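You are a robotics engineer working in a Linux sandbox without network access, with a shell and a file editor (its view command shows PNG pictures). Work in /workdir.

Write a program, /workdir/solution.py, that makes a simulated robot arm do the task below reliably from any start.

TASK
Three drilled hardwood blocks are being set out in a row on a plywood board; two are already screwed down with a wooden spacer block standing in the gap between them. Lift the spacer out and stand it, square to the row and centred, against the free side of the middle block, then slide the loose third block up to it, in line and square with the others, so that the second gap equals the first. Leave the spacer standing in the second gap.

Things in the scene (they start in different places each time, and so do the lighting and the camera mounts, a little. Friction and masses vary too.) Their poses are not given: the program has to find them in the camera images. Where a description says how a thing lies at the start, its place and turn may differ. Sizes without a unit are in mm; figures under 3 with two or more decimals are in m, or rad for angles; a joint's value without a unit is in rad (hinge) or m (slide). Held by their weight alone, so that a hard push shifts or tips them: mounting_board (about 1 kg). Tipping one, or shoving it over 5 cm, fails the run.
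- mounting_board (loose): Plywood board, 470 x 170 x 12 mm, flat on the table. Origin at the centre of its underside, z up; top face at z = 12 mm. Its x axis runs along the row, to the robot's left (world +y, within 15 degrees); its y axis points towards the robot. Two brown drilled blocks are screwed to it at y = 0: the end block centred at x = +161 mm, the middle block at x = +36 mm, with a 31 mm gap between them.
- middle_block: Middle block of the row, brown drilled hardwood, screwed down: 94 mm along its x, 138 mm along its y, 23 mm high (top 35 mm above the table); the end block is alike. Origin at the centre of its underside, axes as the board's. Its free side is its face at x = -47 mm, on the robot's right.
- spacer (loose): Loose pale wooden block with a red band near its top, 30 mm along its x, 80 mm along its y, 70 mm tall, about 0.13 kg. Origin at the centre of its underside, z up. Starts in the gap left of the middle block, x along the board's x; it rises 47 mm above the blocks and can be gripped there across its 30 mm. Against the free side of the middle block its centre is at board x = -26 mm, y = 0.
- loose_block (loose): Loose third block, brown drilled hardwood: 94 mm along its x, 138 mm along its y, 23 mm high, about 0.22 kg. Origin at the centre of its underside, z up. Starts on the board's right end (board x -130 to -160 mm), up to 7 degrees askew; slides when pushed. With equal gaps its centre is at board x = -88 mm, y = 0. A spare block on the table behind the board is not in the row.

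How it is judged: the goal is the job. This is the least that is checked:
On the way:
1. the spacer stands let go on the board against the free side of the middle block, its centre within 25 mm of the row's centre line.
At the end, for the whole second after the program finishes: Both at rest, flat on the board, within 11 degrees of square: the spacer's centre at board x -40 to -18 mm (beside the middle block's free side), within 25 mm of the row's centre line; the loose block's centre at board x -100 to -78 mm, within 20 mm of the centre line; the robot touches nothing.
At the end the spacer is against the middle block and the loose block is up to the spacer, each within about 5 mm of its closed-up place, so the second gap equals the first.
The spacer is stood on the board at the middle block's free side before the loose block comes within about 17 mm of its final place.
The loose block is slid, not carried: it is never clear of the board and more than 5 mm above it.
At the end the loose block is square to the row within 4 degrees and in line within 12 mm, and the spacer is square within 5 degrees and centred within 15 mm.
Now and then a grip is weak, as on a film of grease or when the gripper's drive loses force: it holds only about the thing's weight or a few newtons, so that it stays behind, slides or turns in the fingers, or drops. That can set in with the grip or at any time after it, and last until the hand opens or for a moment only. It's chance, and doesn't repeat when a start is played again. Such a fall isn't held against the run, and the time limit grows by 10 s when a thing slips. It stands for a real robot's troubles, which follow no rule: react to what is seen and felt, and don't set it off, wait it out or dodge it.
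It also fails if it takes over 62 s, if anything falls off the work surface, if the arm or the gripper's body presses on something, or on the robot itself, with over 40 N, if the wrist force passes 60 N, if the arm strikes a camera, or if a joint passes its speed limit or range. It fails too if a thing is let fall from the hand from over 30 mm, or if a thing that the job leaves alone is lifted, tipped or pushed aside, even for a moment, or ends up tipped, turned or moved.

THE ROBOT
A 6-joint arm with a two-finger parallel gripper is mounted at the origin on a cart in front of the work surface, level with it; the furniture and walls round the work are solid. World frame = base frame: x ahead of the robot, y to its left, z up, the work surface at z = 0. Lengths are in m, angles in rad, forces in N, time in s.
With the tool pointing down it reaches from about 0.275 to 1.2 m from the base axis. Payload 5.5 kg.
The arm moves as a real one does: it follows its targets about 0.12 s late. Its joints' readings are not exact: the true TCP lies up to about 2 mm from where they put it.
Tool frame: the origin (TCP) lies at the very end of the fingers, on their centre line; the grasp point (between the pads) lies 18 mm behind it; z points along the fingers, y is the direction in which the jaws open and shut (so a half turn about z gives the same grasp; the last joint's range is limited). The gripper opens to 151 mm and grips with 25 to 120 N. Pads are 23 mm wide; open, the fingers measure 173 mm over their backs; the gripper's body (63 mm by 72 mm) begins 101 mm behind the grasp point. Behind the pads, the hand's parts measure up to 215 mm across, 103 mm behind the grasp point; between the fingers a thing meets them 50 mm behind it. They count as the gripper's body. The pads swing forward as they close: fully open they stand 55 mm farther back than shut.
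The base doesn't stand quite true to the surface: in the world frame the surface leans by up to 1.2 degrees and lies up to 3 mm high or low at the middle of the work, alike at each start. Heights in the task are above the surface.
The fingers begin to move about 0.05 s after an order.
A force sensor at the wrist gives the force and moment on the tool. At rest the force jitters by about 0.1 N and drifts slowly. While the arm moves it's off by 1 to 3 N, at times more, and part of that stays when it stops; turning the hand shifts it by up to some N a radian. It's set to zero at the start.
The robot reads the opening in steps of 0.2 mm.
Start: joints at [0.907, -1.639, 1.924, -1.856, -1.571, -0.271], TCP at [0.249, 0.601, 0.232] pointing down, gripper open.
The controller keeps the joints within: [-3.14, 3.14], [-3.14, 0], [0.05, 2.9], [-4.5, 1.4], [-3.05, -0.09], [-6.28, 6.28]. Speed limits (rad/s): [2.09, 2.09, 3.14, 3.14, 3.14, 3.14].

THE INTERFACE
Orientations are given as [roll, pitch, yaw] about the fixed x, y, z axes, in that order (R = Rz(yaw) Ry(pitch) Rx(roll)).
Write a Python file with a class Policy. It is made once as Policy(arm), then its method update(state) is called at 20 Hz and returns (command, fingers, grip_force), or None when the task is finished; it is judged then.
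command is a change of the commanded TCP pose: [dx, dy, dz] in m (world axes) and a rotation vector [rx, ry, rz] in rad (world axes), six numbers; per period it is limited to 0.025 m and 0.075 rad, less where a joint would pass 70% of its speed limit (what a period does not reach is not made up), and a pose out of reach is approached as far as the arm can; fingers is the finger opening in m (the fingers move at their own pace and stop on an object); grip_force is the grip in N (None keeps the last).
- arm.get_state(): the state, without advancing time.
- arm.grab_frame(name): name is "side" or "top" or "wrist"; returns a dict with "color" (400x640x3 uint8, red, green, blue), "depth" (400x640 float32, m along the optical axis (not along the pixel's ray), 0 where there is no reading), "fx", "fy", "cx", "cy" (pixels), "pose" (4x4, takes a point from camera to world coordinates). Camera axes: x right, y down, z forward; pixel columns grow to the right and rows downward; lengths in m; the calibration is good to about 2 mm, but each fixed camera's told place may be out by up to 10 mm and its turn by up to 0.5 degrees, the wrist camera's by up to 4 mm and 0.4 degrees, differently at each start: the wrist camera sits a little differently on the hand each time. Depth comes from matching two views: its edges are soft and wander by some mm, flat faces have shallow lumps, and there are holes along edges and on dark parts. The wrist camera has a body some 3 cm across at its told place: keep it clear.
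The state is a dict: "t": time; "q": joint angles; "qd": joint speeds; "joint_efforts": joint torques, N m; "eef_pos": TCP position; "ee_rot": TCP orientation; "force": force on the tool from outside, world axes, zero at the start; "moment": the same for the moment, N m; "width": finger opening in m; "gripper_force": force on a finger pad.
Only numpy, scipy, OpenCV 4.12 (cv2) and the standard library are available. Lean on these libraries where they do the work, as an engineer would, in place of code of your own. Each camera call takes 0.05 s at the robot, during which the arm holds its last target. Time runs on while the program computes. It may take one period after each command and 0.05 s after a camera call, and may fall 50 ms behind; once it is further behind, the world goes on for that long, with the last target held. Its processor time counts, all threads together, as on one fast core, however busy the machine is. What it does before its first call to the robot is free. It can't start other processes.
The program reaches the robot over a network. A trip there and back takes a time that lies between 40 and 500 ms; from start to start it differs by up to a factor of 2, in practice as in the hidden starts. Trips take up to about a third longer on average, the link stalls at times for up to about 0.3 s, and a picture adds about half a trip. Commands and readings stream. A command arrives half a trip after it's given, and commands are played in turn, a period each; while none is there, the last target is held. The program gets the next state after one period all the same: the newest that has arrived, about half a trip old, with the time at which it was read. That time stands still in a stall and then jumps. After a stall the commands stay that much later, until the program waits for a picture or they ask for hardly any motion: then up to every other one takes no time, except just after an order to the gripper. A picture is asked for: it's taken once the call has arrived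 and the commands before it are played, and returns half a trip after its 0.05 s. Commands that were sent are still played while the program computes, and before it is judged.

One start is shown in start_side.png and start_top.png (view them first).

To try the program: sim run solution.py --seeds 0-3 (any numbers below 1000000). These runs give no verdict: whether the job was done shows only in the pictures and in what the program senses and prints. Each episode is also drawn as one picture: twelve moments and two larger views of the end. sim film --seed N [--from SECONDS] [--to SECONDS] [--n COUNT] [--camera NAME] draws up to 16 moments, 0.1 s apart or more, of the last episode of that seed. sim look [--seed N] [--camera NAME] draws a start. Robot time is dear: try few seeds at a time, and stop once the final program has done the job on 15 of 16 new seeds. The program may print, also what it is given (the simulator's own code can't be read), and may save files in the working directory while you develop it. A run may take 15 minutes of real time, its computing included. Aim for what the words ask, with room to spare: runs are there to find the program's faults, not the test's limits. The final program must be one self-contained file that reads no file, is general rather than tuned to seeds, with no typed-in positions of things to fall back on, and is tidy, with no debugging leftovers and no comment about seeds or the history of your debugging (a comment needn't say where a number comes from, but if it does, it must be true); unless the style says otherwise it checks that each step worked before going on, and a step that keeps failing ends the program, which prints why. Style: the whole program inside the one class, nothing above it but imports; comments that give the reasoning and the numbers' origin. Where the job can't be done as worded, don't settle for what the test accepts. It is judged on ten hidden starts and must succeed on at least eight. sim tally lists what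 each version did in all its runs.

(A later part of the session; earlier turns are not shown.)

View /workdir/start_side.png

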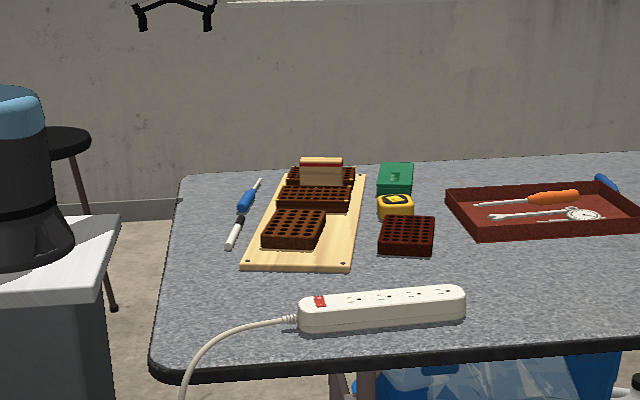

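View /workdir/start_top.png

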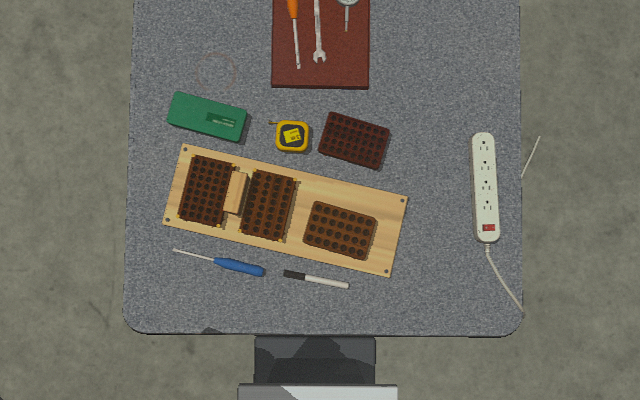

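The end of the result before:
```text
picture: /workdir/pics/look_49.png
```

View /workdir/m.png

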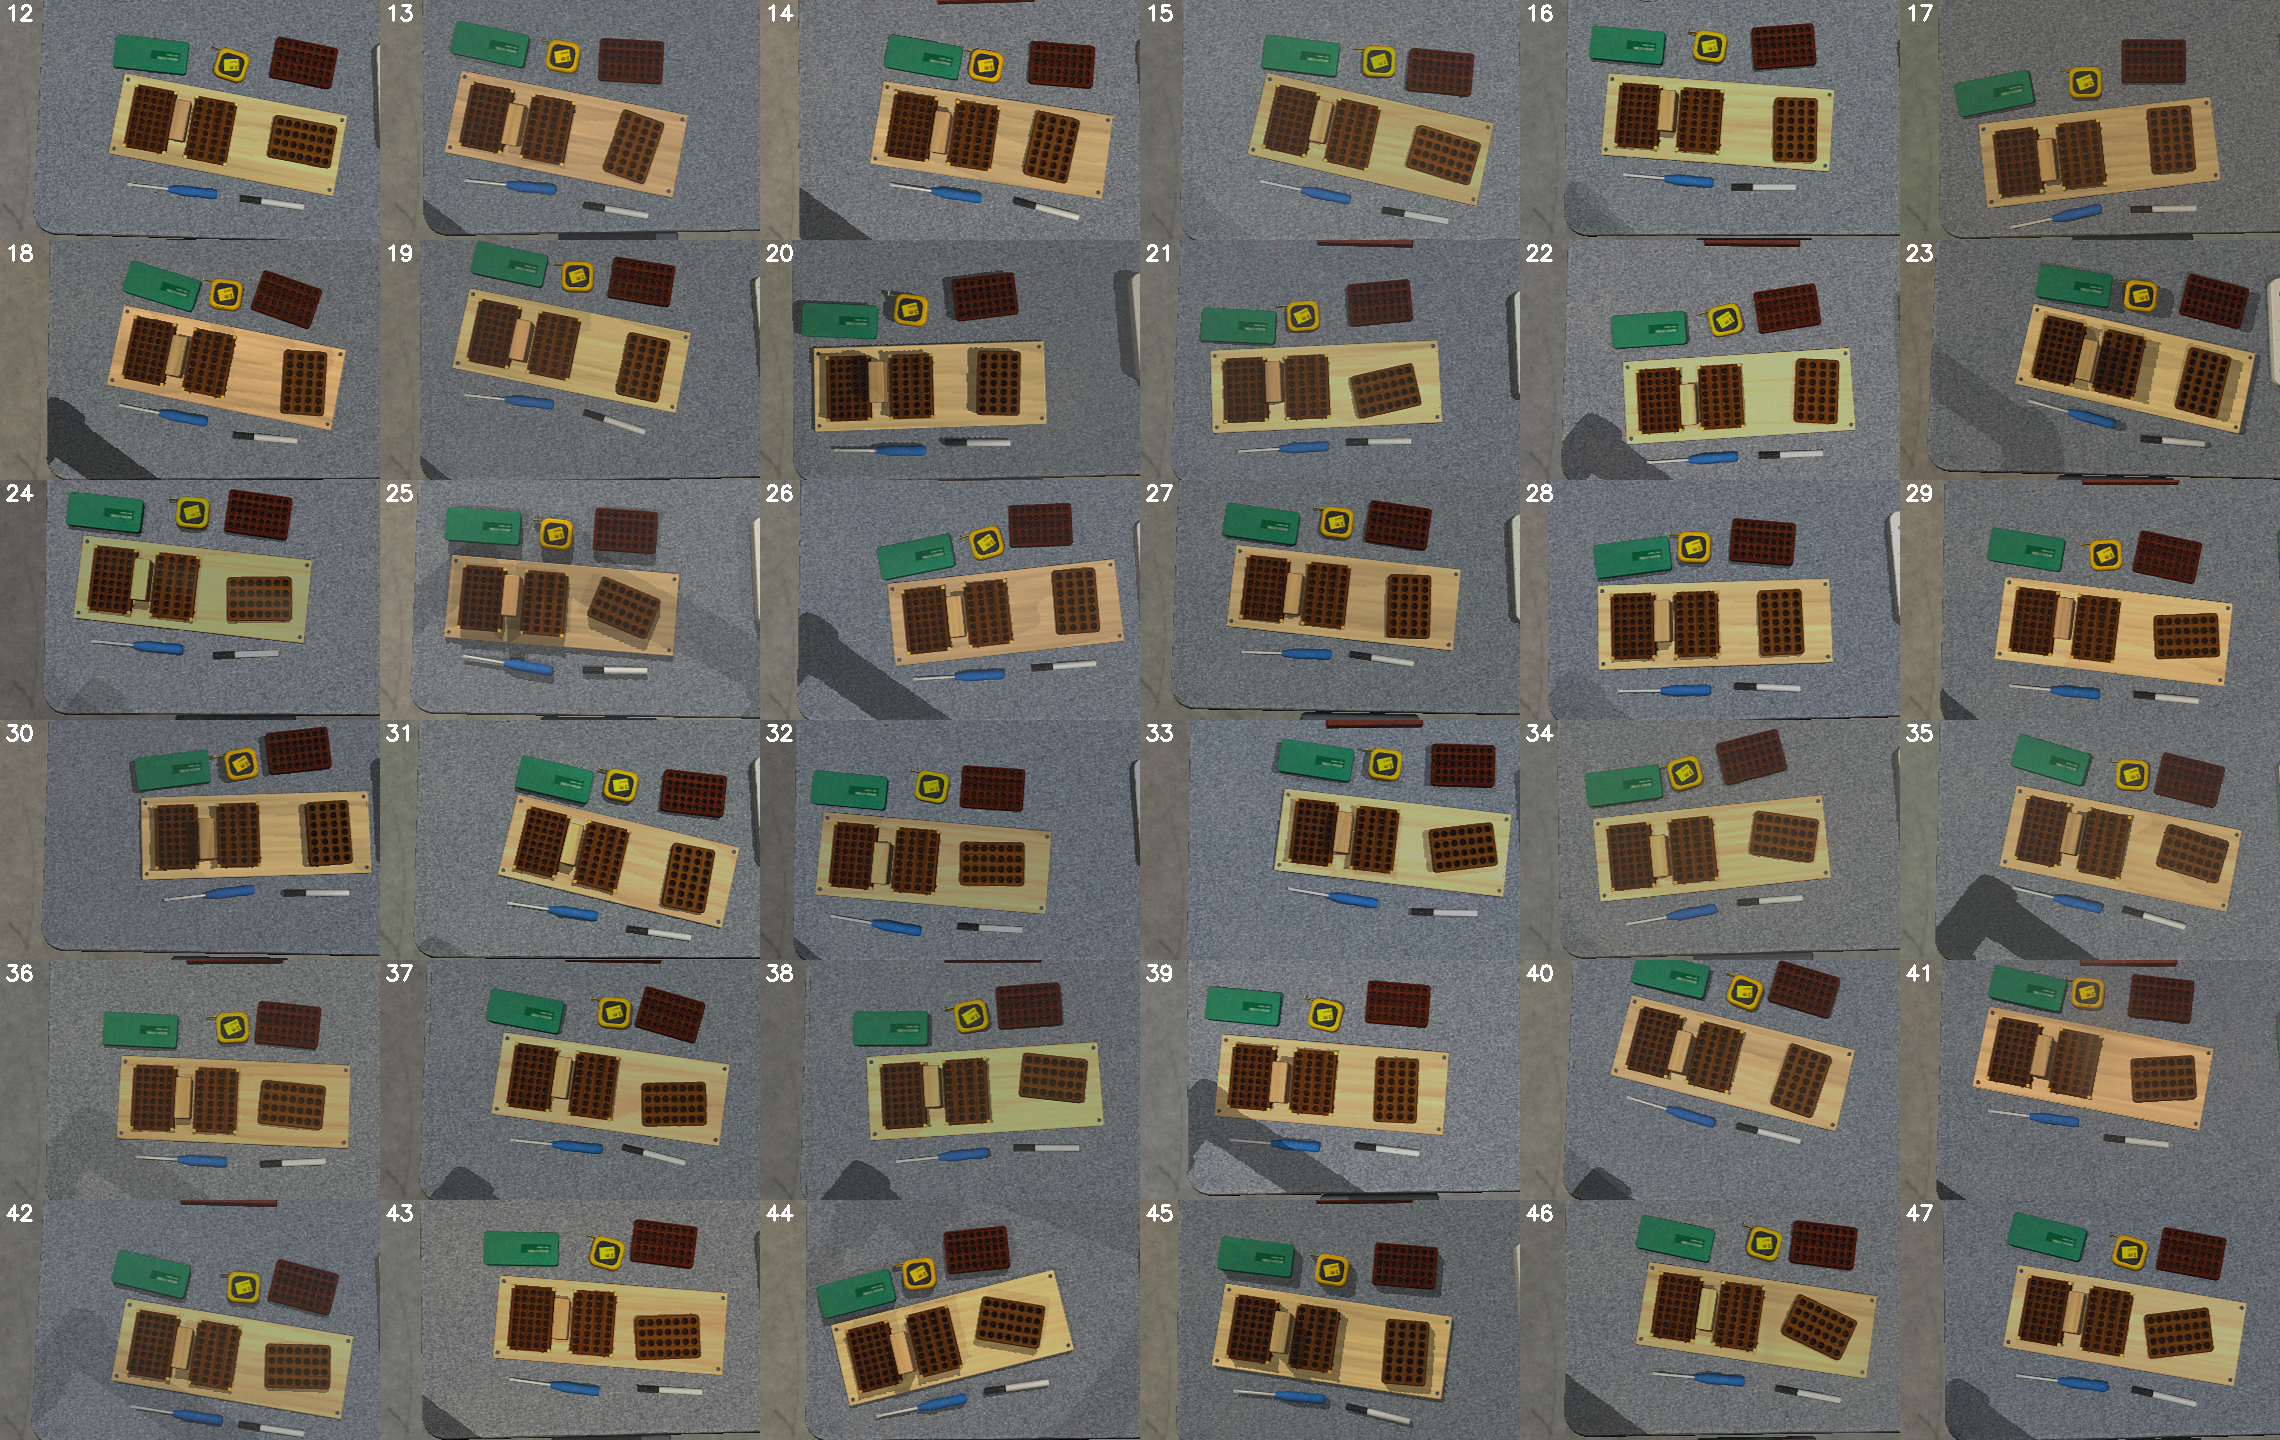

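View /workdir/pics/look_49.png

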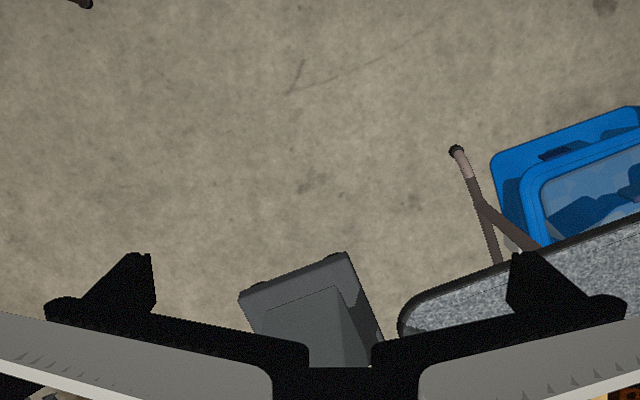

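```bash
cd /workdir; mkdir -p data; cat > probe.py <<'E'
import numpy as np, pickle, time
from scipy.spatial.transform import Rotation as R
class Policy:
    def __init__(s,arm):
        s.arm=arm; s.g=s.run(); s.w=0.151; s.fr=[]; s.log=[]
    def update(s,st):
        s.st=st; s.log.append(dict(st))
        return next(s.g,None)
    def hold(s,n):
        for _ in range(n): yield np.zeros(6),s.w,None
    def move(s,p,Rt,T):
        n=int(T*20); d=np.array(p)-s.p; r=(Rt*s.R.inv()).as_rotvec()
        u=np.linspace(0,1,n+1); u=(1-np.cos(np.pi*u))/2
        for k in np.diff(u): yield np.r_[d*k,r*k],s.w,None
        s.p=np.array(p); s.R=Rt
        yield from s.hold(16)
        print('t',s.st['t'],'err',s.st['eef_pos']-s.p,(R.from_euler('xyz',s.st['ee_rot'])*s.R.inv()).as_rotvec(),s.st['force'],s.st['q'])
    def snap(s,n):
        t=s.arm.get_state()['t']
        f=s.arm.grab_frame(n); st=s.arm.get_state(); s.fr.append((n,f,st)); print(n,t,st['t'],st['width'],st['eef_pos'])
    def run(s):
        print(s.st)
        s.p=np.array(s.st['eef_pos']); s.R=R.from_euler('xyz',s.st['ee_rot'])
        for n in('top','side','wrist'): s.snap(n)
        f=s.fr[-1][1]; T=np.eye(4);T[:3,:3]=s.R.as_matrix();T[:3,3]=s.p
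        print(np.linalg.inv(T)@f['pose']); 
        for n,f,_ in s.fr: print(n,f.keys(),f['fx'],f['fy'],f['cx'],f['cy'],f['pose'])
        yaw=s.st['ee_rot'][2]
        D=lambda y:R.from_euler('xyz',[np.pi,0,y])
        y0=np.pi*np.round(yaw/np.pi)
        yield from s.move([0.45,0,0.2],D(y0),3)
        s.snap('wrist'); s.snap('top')
        for w in (0.13,0.11,0.094,0.06,0.03,0.0):
            s.w=w; yield from s.hold(24); s.snap('wrist'); s.snap('side')
        s.w=0.06
        yield from s.move([0.45,0,0.12],D(y0),1); s.snap('wrist')
        s.w=.151
        yield from s.hold(20); s.snap('wrist')
        yield from s.move([0.45,0,0.12],D(y0+(np.pi/2 if y0<0 else -np.pi/2)),2); s.snap('wrist')
        pickle.dump((s.fr,s.log),open('data/probe.pk','wb'))
E
sim run probe.py --seeds 32
```

```text
seed 32: ran (20.29 s)
  peaks (forces smoothed over 0.04 s; joint_speed as a share of its limit): {'wrist_N': 0.71, 'joint_speed': 0.39}
  printed:
    {'t': 0.0, 'q': array([ 0.90700262, -1.63870229,  1.92420203, -1.8563026 , -1.57080013,
           -0.27100021]), 'qd': array([-2.14149786e-04,  8.52353308e-05,  9.68290017e-04, -1.08203661e-04,
           -4.99569086e-04, -2.38281014e-04]), 'joint_efforts': array([-6.76047775e-01, -4.05019020e+01, -4.72001877e+01, -4.51717736e+00,
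           -5.37580381e-02, -1.73743570e-03]), 'eef_pos': array([0.24881436, 0.60050978, 0.23201126]), 'ee_rot': array([ 3.14158724e+00, -5.27411005e-06,  1.17800283e+00]), 'force': array([0., 0., 0.]), 'moment': array([ 0.00390578, -0.01063717, -0.00155701]), 'gripper_force': 0.0, 'width': 0.150722}
    top 0.0 0.1 0.150722 [0.248816   0.60050927 0.23200773]
    side 0.1 0.2167 0.150722 [0.24881643 0.60050815 0.23201049]
    wrist 0.2167 0.325 0.150722 [0.24881414 0.6005073  0.23200793]
    [[-9.96295091e-04 -9.49192918e-01 -3.14693202e-01  8.43997919e-02]
     [ 9.99999488e-01 -1.00144650e-03 -1.45311863e-04 -5.01922646e-03]
     [-1.77219414e-04 -3.14693185e-01  9.49193430e-01 -2.23231049e-01]
     [ 0.00000000e+00  0.00000000e+00  0.00000000e+00  1.00000000e+00]]
    top dict_keys(['color', 'depth', 'fx', 'fy', 'cx', 'cy', 'pose']) 665.6033044208592 665.6033044208592 327.7846907651539 201.53245809416447 [[-0.00530558 -0.99785713  0.06521502  0.42587658]
     [-0.99997995  0.00551974  0.00310405  0.00821874]
     [-0.00345737 -0.06519725 -0.99786641  1.37602079]
     [ 0.          0.          0.          1.        ]]
    side dict_keys(['color', 'depth', 'fx', 'fy', 'cx', 'cy', 'pose']) 785.0853622091597 785.0853622091597 319.7867726570389 200.56629618993608 [[ 0.99119469 -0.08350147  0.10276474  0.38550014]
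     [-0.12479167 -0.32959392  0.93583914 -1.23964362]
     [-0.04427331 -0.94042297 -0.33711203  0.48466831]
     [ 0.          0.          0.          1.        ]]
    wrist dict_keys(['color', 'depth', 'fx', 'fy', 'cx', 'cy', 'pose']) 436.273683476666 436.273683476666 318.82340876382636 206.69712299286732 [[ 9.23461569e-01 -3.64250589e-01 -1.20582909e-01  2.76481579e-01]
     [-3.83690887e-01 -8.76523166e-01 -2.90668956e-01  6.80402557e-01]
     [ 1.82624996e-04  3.14688174e-01 -9.49195091e-01  4.55242725e-01]
     [ 0.00000000e+00  0.00000000e+00  0.00000000e+00  1.00000000e+00]]
    t 4.125 err [ 1.99588832e-06 -3.67083394e-06 -2.39477887e-06] [-1.00690604e-06  3.14295353e-06 -6.40742316e-06] [-0.64522964  0.5509312   0.2320391 ] [-0.39701861 -2.00774223  2.24940042 -1.81245201 -1.57079847 -0.3970122 ]
    wrist 4.125 4.2333 0.150722 [ 4.50001272e-01 -1.76455720e-06  1.99997253e-01]
    top 4.2333 4.35 0.150722 [ 4.50004651e-01 -2.70266246e-06  1.99998623e-01]
    wrist 5.55 5.6667 0.129948 [4.50000915e-01 8.80199873e-07 1.99999664e-01]
    side 5.6667 5.7833 0.129948 [ 4.50001779e-01 -2.63893956e-06  1.99999599e-01]
    wrist 6.9833 7.1833 0.110058 [ 4.50002755e-01 -5.18903074e-06  1.99998508e-01]
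    side 7.1833 7.2833 0.110058 [ 4.50003261e-01 -5.97716446e-07  2.00000768e-01]
    wrist 8.4917 8.6083 0.09392500000000001 [ 4.50002593e-01 -3.27199025e-06  1.99998710e-01]
    side 8.6083 8.725 0.09392500000000001 [ 4.50002491e-01 -2.11583818e-06  1.99998250e-01]
    wrist 9.925 10.05 0.059891 [ 4.50003782e-01 -1.19216661e-06  2.00002040e-01]
    side 10.05 10.15 0.059891 [ 4.50002149e-01 -3.17469201e-06  1.99997680e-01]
    wrist 11.3583 11.4833 0.030056 [4.50002212e-01 1.17609658e-06 1.99999034e-01]
    side 11.4833 11.5833 0.030056 [ 4.50002695e-01 -1.04894889e-06  2.00000606e-01]
    wrist 12.7917 12.9 0.0 [ 4.50005849e-01 -1.90809164e-06  2.00000619e-01]
    side 12.9 13.0167 -0.0 [ 4.50002932e-01 -2.83179533e-06  1.99999052e-01]
    t 14.8167 err [ 1.95161504e-06  2.47495498e-07 -2.37478302e-06] [1.53565130e-06 3.96252191e-06 4.12829721e-06] [-0.63388642  0.3905015   0.1408062 ] [-0.39701189 -1.95085337  2.36638328 -1.986322   -1.57079644 -0.39701602]
    wrist 14.8167 14.9333 0.059891 [ 4.50001884e-01 -1.32442676e-06  1.19997601e-01]
    wrist 15.9333 16.0583 0.150722 [4.49999709e-01 3.00530309e-06 1.19997317e-01]
    t 18.8583 err [-4.68308229e-07 -8.89720695e-07 -4.56396520e-06] [ 4.81391340e-06  7.77982996e-06 -3.94411753e-06] [-0.02021225  1.34411474  0.02249685] [-0.39701817 -1.95085391  2.36638668 -1.98632006 -1.5707949   1.17378211]
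    wrist 18.8583 18.9667 0.150722 [ 4.50000782e-01 -7.94285115e-07  1.19997312e-01]
seed 32 drawn, picture: /workdir/pics/film_1_32.png
1 run
```

```bash
cd /workdir; cat > v.py <<'E'
import pickle,cv2,numpy as np
fr,log=pickle.load(open('data/probe.pk','rb'))
def world(f):
    v,u=np.mgrid[:400,:640]; d=f['depth']
    P=np.dstack([(u-f['cx'])/f['fx']*d,(v-f['cy'])/f['fy']*d,d])
    return P@f['pose'][:3,:3].T+f['pose'][:3,3]
def hv(f,lo=-.01,hi=.09):
    z=world(f)[...,2]; c=cv2.applyColorMap(np.clip((z-lo)/(hi-lo)*255,0,255).astype('u1'),cv2.COLORMAP_TURBO); c[f['depth']==0]=0; return c
if __name__=='__main__':
    idx=[0,3,13,17,18,19]
    o=[np.hstack([fr[i][1]['color'][...,::-1],hv(fr[i][1])]) for i in idx]
    cv2.imwrite('m.png',np.hstack([np.vstack(o[:3]),np.vstack(o[3:])]))
E
python3 v.py
```

View /workdir/m.png

View /workdir/pics/film_1_32.png

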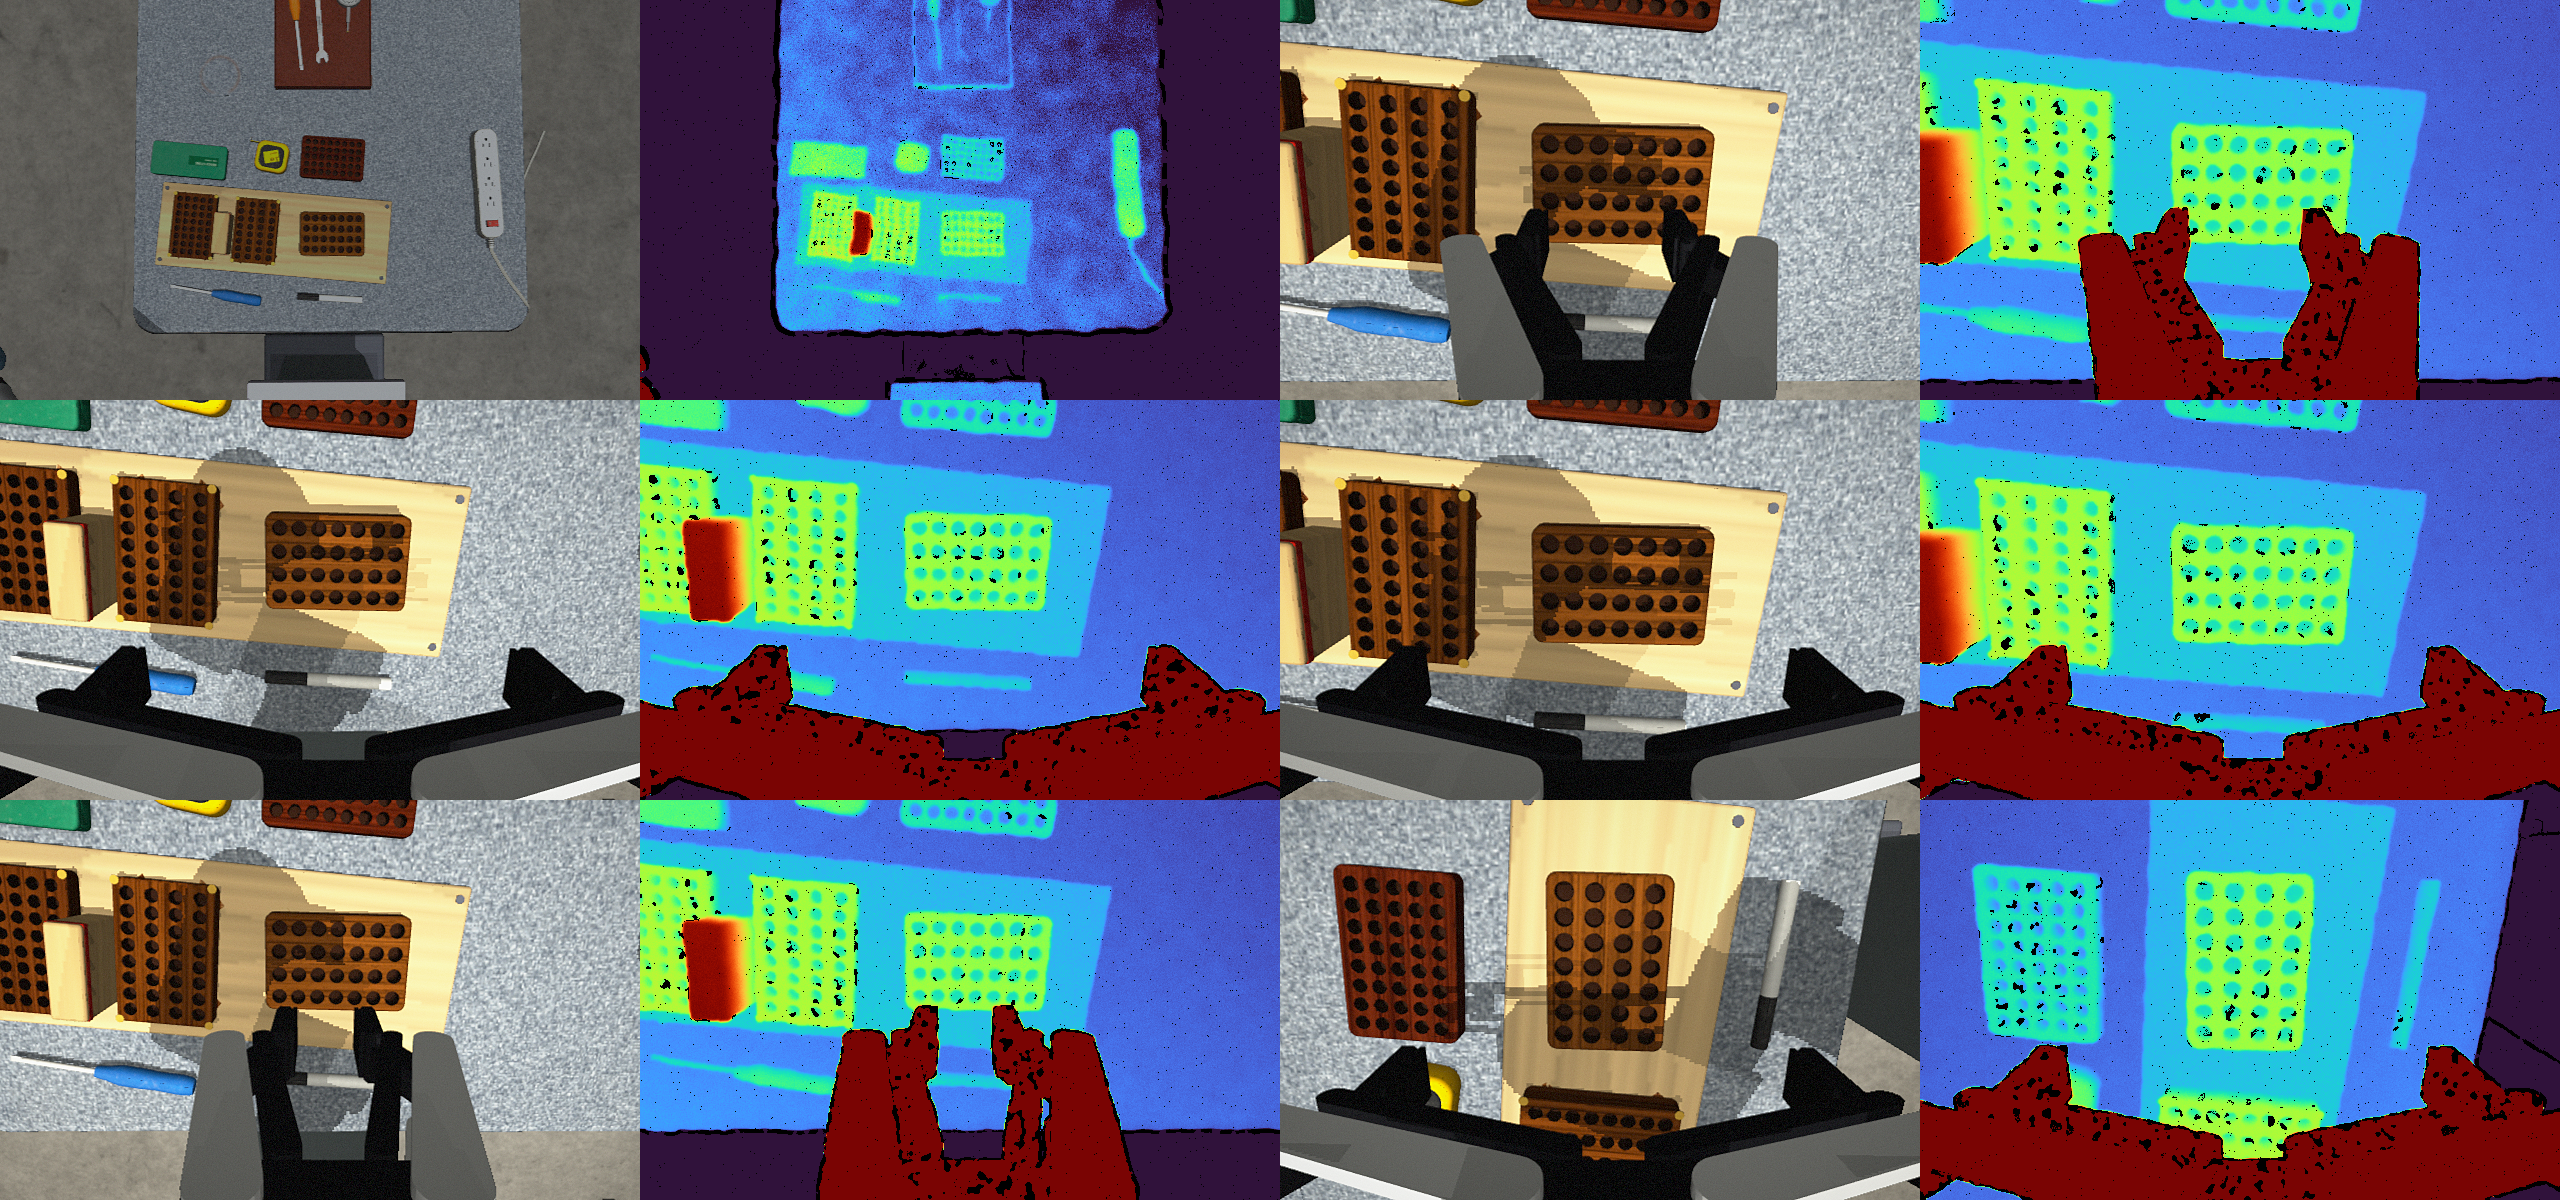

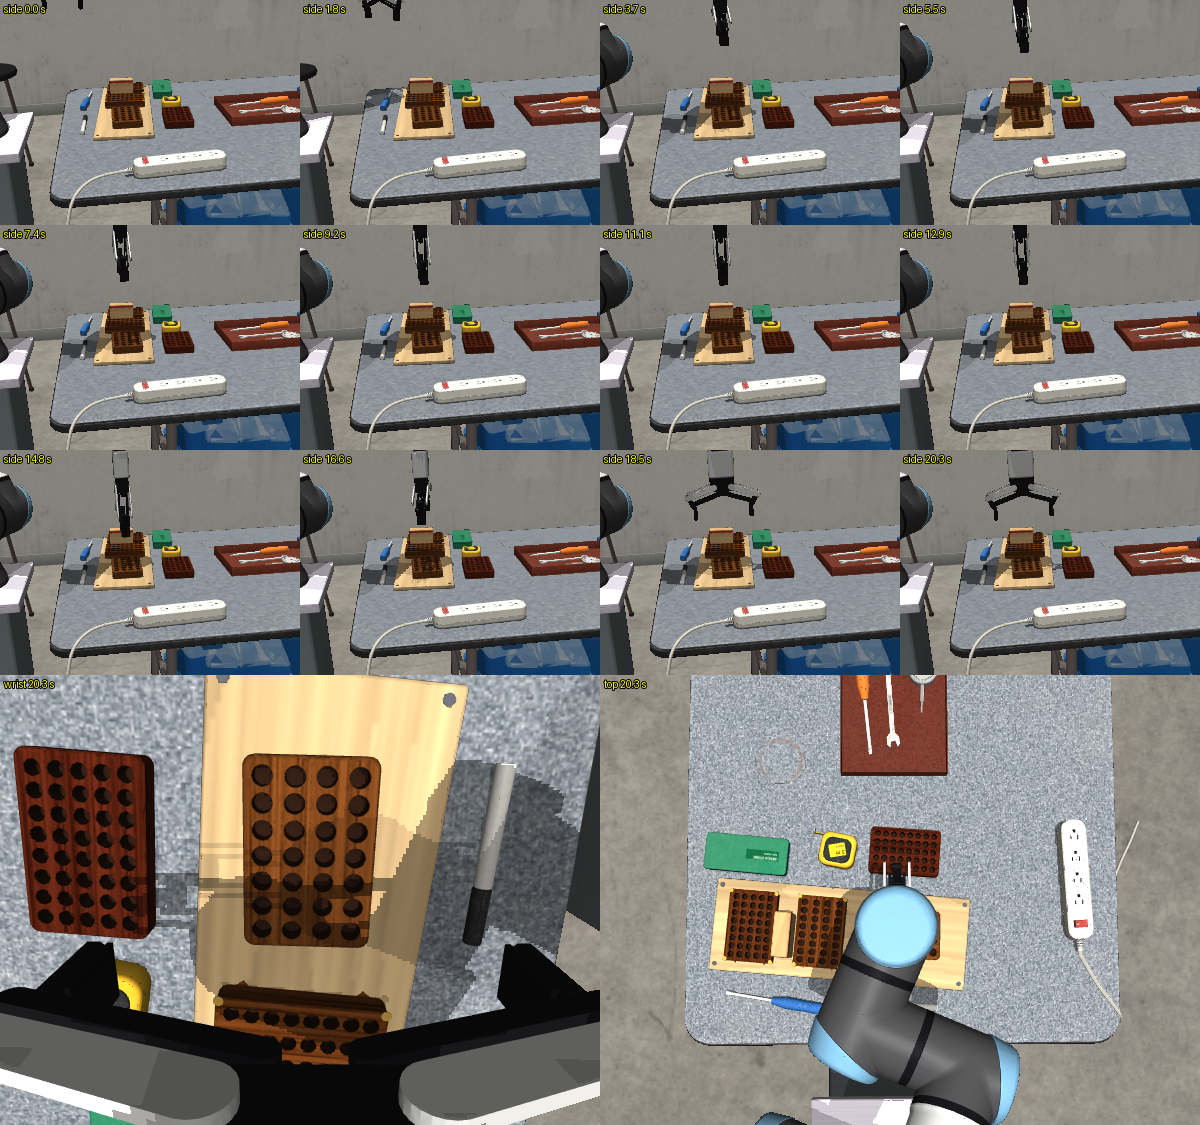

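```bash
cd /workdir; cat > v2.py <<'E'
from v import *
from scipy.spatial.transform import Rotation as R
for i,(n,f,st) in enumerate(fr):
    if n!='wrist': continue
    W=world(f); Rt=R.from_euler('xyz',st['ee_rot']).as_matrix()
    T=(W-st['eef_pos'])@Rt*1000
    m=(f['depth']>0)&(T[...,2]<10)&(abs(T[...,0])<25)&(T[...,2]>-90)
    out=[]
    for s in(1,-1):
        p=T[m&(T[...,1]*s>0)]
        z=np.percentile(p[:,2],99.7); q=p[(p[:,2]>z-18)&(p[:,2]<z-3)]
        out.append((round(z,1),np.percentile(q[:,1],[2,50,98]).round(1),np.percentile(q[:,0],[2,50,98]).round(1)))
    w=st['width']*1000
    print(i,round(w),round(80*(1-np.sqrt(1-(w/159)**2)),1),out)
def plan(f,z,c,S=3000,n=(700,1400)):
    v,u=np.mgrid[:n[0],:n[1]]
    P=np.dstack([c[0]-(v-n[0]/2)/S,c[1]-(u-n[1]/2)/S,np.full(u.shape,z)])
    C=(P-f['pose'][:3,3])@f['pose'][:3,:3]
    mx=(C[...,0]/C[...,2]*f['fx']+f['cx']).astype('f4');my=(C[...,1]/C[...,2]*f['fy']+f['cy']).astype('f4')
    return cv2.remap(f['color'][...,::-1].copy(),mx,my,1),cv2.remap(hv(f),mx,my,1)
f=fr[18][1]; z=world(f)[...,2]
print(np.histogram(z[(z>-.01)&(z<.1)]*1000,np.arange(-10,100,1))[0])
cv2.imwrite('m.png',np.vstack(plan(f,.036,(.45,.03))))
cv2.imwrite('m2.png',np.hstack([cv2.resize(fr[i][1]['color'][160:400,160:480,::-1],None,fx=3,fy=3) for i in (11,15)]))
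L=[(l['t'],l['width']) for l in log]; print([(round(t,2),round(w*1000)) for t,w in L if 14.9<t<16.2])
E
python3 v2.py
```

View /workdir/m.png

View /workdir/m2.png

```text
2 151 54.5 [(np.float64(-18.7), array([ 84.3,  87.5, 116.6]), array([-24.2,  -5.6,   1. ])), (np.float64(-18.3), array([-120.2,  -95.2,  -88.1]), array([-22.5,  -5.5,   1.3]))]
3 151 54.5 [(np.float64(-16.7), array([ 85.1,  89.7, 104.1]), array([-19.4,  -5.3,  -0.7])), (np.float64(-24.2), array([-133.7,  -90. ,  -86.2]), array([-22.4,  -8.9,   4.7]))]
5 130 33.9 [(np.float64(-0.9), array([ 70.5,  73.2, 121.1]), array([-24.4, -10.6,   2.4])), (np.float64(-5.2), array([-136.2,  -78.5,  -73.1]), array([-22.3,   0.4,   4.5]))]
7 110 22.3 [(np.float64(3.4), array([ 56.7,  60.1, 136.2]), array([-21. ,  -5.4,   5.7])), (np.float64(-0.8), array([-88.5, -63. , -59.4]), array([-21.4,   3.4,   9.4]))]
9 94 15.5 [(np.float64(2.2), array([46.6, 49.8, 99. ]), array([-20.5,   1.3,   9. ])), (np.float64(2.3), array([-121.8,  -56. ,  -50.7]), array([-23.7,  -0.3,  10.4]))]
11 60 5.9 [(np.float64(3.4), array([28.5, 29.8, 60.7]), array([-19. ,   3.1,  12.6])), (np.float64(2.6), array([-52. , -34.3, -32.1]), array([-19.6,   9.4,  13.1]))]
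13 30 1.4 [(np.float64(0.7), array([13. , 16.7, 39.9]), array([-11.9,  11.2,  12.9])), (np.float64(1.5), array([-69.2, -22.6, -17.4]), array([-23.6,  11.5,  13. ]))]
15 0 0.0 [(np.float64(0.7), array([ 0.2,  5.5, 33.5]), array([-7.7, 11.3, 12.7])), (np.float64(0.4), array([-26.7,  -6.8,  -0.4]), array([-0.4, 11.5, 12.5]))]
17 60 5.9 [(np.float64(5.9), array([28.4, 29.5, 69.2]), array([-22. ,  -0.1,  11.1])), (np.float64(5.4), array([-60.7, -34.5, -32.2]), array([-22.4,   6.9,  12.2]))]
18 151 54.5 [(np.float64(-33.6), array([ 76.7,  81.3, 101.9]), array([-23.7,  -4.1,   7.7])), (np.float64(-12.8), array([-118.2,  -96.2,  -90.3]), array([-19.9,  -5.5,   0.3]))]
19 151 54.5 [(np.float64(-25.8), array([ 80.8,  84.5, 106.4]), array([-24.1,  -5.2,   3.6])), (np.float64(-23.9), array([-118.1,  -90.1,  -85. ]), array([-20.2,  -4. ,   3.5]))]
[    0     1     0     1     0     0    10   203  2084  7770 14681 16457
 12787  8905  6047  4589  4179  2843  1881  1015   668   651  1721  5255
  9094 10738 11150  8133  3260  1299   948  1186  1611  2040  2137  1550
  1099   903   936   915  1001  1015  1047  1026  1198  1449  2206  4124
  5714  5213  5032  4566  2124   423   132   134   105   135   118   109
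   114   135   107   113   113   112   105    92   126   120    98   108
   117   114    96   123   111   141   110   133   130   126   117   118
   135   119   119   126   128   126   133   150   183   145   175   201
   322   695   828   305    22     0     2     1     1     0     2     4
     0]
[(14.97, 60), (15.03, 61), (15.08, 68), (15.13, 76), (15.18, 84), (15.23, 92), (15.28, 100), (15.33, 108), (15.38, 116), (15.43, 124), (15.48, 131), (15.53, 137), (15.58, 144), (15.62, 148), (15.68, 151), (15.73, 151), (15.78, 151), (15.82, 151), (15.88, 151), (15.93, 151), (16.11, 151), (16.16, 151)]
```

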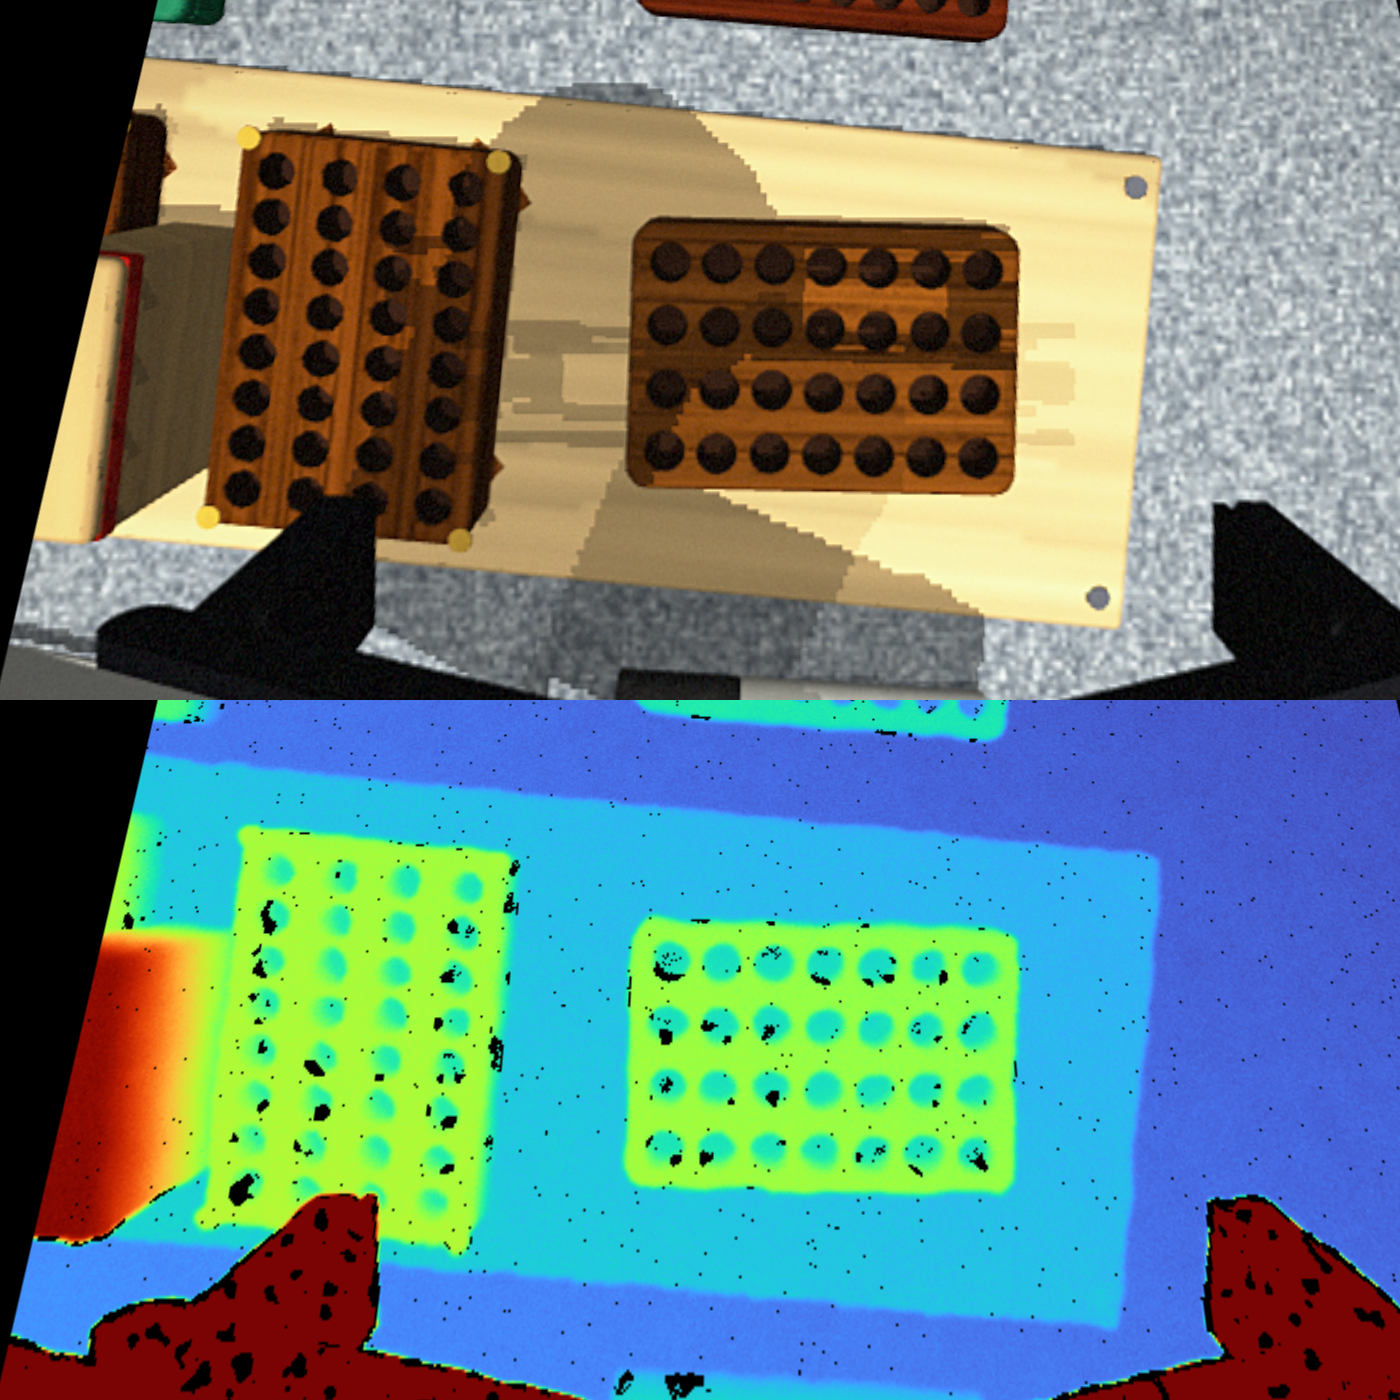

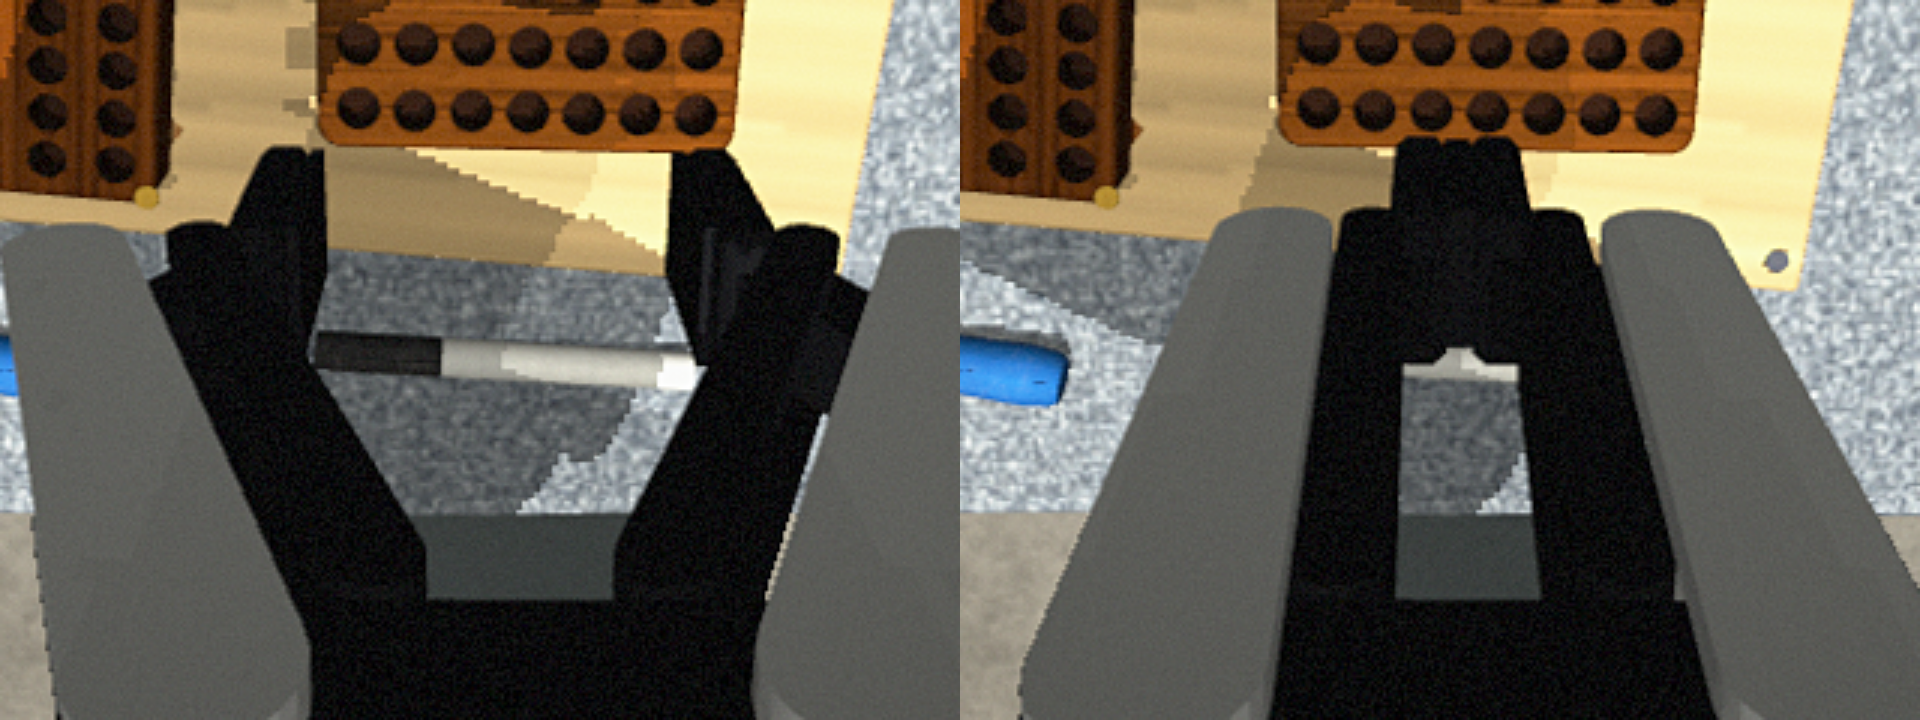

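```bash
cd /workdir; cat > v3.py <<'E'
from v import *
for i in (3,18,19):
    f=fr[i][1]; W=world(f); c=f['color'].astype(float)
    m=(f['depth']>0)&(abs(W[...,2]-.015)<.006)&((c[...,0]-c[...,2])>.2*c[...,0])&(c[...,2]>.4*c[...,0])
    P=W[m]
    for k in range(4):
        A=np.c_[P[:,:2],np.ones(len(P))]; co=np.linalg.lstsq(A,P[:,2],rcond=None)[0]; r=P[:,2]-A@co; P=P[abs(r)<2.5*r.std()]
    print(i,co,np.degrees(co[:2]),r.std(),co@[.45,0,1])
    h=W[...,2]-W[...,:2]@co[:2]-co[2]
    for lo,hi in((.017,.03),(.06,.08),(-.004,.004)):
        m=((h>lo)&(h<hi)&(f['depth']>0)).astype('u1'); m=cv2.morphologyEx(m,cv2.MORPH_OPEN,np.ones((3,3)))
        n,l,s,_=cv2.connectedComponentsWithStats(m)
        for k in range(1,n):
            if s[k,4]>1500:
                p=W[l==k][:,:2].astype('f4')*1000; print('  ',lo,np.round(np.median(h[l==k])*1000,1),[np.round(x,1) for x in cv2.minAreaRect(p)])
E
python3 v3.py
cat > probe2.py <<'E'
from probe import *
import probe
class Policy(probe.Policy):
    def touch(s,d,n,thr=6):
        f0=s.st['force'].copy(); d=np.array(d); out=[]
        for k in range(n):
            s.p=s.p+d; yield np.r_[d,0,0,0],s.w,None
            out.append((s.st['eef_pos']*1000,s.p*1000,s.st['force']-f0))
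            if np.linalg.norm(s.st['force']-f0)>thr: break
        for k in range(6):
            yield from s.hold(1); out.append((s.st['eef_pos']*1000,s.p*1000,s.st['force']-f0))
        for o in out[-12:]: print('   ',*[x.round(2) for x in o])
    def run(s):
        np.set_printoptions(suppress=True,precision=4)
        s.p=np.array(s.st['eef_pos']); s.R=R.from_euler('xyz',s.st['ee_rot'])
        D=lambda y:R.from_euler('xyz',[np.pi,0,y])
        s.w=0
        yield from s.move([0.45,0.055,0.1],D(np.pi/2),2.5)
        for w,b in((0,0),(.06,.006),(.094,.0155),(.13,.034)):
            s.w=w; yield from s.hold(10)
            yield from s.move([0.45,0.055,0.023-b],D(np.pi/2),.8)
            print('width',w,s.st['width']); yield from s.touch([0,0,-.0002],80,4)
            yield from s.move([0.45,0.055,0.03],D(np.pi/2),.4)
        yield from s.move([0.45,0.055,0.07],D(np.pi/2),.6)
        s.w=.115
        yield from s.move([0.449,-0.0405,0.07],D(np.pi/2-.02),1)
        yield from s.move([0.449,-0.0405,0.008],D(np.pi/2-.02),1)
        s.w=0.0
        for k in range(20):
            yield np.zeros(6),s.w,25
            print(s.st['t'],s.st['width'],s.st['gripper_force'],s.st['force'],s.st['eef_pos'])
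        s.snap('wrist')
        for k in range(40):
            d=np.array([0,-.0005,0]); s.p=s.p+d
            yield np.r_[d,0,0,0],s.w,None
            if k%4==0: print(s.st['force'],s.st['width'])
        s.w=.115; yield from s.hold(10)
        yield from s.move([0.449,-0.0605,0.07],D(np.pi/2-.02),1)
        s.w=.151
        yield from s.move([0.449,-0.0605,0.07],D(-.02),1.8)
        yield from s.move([0.449,-0.0605,-0.009],D(-.02),1)
        s.snap('wrist')
        s.w=0.0
        for k in range(14):
            yield np.zeros(6),s.w,25
            print(s.st['t'],s.st['width'],s.st['gripper_force'],s.st['force'],s.st['eef_pos'])
            if s.st['force'][2]>10: break
        s.snap('wrist')
        s.w=.151; yield from s.hold(10)
        pickle.dump((s.fr,s.log),open('data/probe2.pk','wb'))
E
sed -i '1i import numpy as np, pickle' probe2.py; (sed 's/class Policy:/class Base:/' probe.py; grep -v "import probe\|from probe" probe2.py | sed 's/probe.Policy/Base/') > p2.py
```

```text
3 [-0.01581769  0.01253728  0.022594  ] [-0.90628675  0.71833336] 0.0008279342352712262 0.015476041567609816
   0.017 22.8 [array([465.3, 257.1]), array([ 63. , 138.2]), np.float64(77.7)]
   0.017 23.3 [array([455. , 147.2]), array([ 98.2, 133.7]), np.float64(84.8)]
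   0.017 22.5 [array([447. , -10.8]), array([130.8,  89. ]), np.float64(88.7)]
   0.06 69.7 [array([450.1, 207.7]), array([36.2, 82.5]), np.float64(84.4)]
   -0.004 0.0 [array([449. ,  83.3]), array([422.3, 171.3]), np.float64(84.3)]
18 [-0.01612521  0.01266102  0.02292016] [-0.9239062   0.72542296] 0.0007284308169629194 0.015663822209802784
   0.017 23.5 [array([455.3, 157.9]), array([118.3, 134.1]), np.float64(84.5)]
   0.017 22.7 [array([447.2, -10.9]), array([130.4,  90.3]), np.float64(88.5)]
   0.06 69.3 [array([448.7, 197.1]), array([20.5, 83.6]), np.float64(78.8)]
   -0.004 0.0 [array([445.9,  55.9]), array([367.7, 171.7]), np.float64(84.3)]
   -0.004 0.4 [array([317.7,  -2.5]), array([131.6,  16.6]), np.float64(87.1)]
19 [-0.0116639   0.0112672   0.02099321] [-0.66829234  0.64556289] 0.0007438744796156961 0.015744452308039593
   0.017 22.7 [array([449.2, -12.5]), array([131.1,  88.6]), np.float64(87.9)]
   0.017 23.3 [array([455.3, 123.7]), array([ 54.7, 132.7]), np.float64(84.0)]
   -0.004 0.0 [array([443.4,   2. ]), array([262.8, 170.8]), np.float64(84.5)]
   -0.004 0.7 [array([320. ,  -6.2]), array([132.4,  15.2]), np.float64(86.0)]
```

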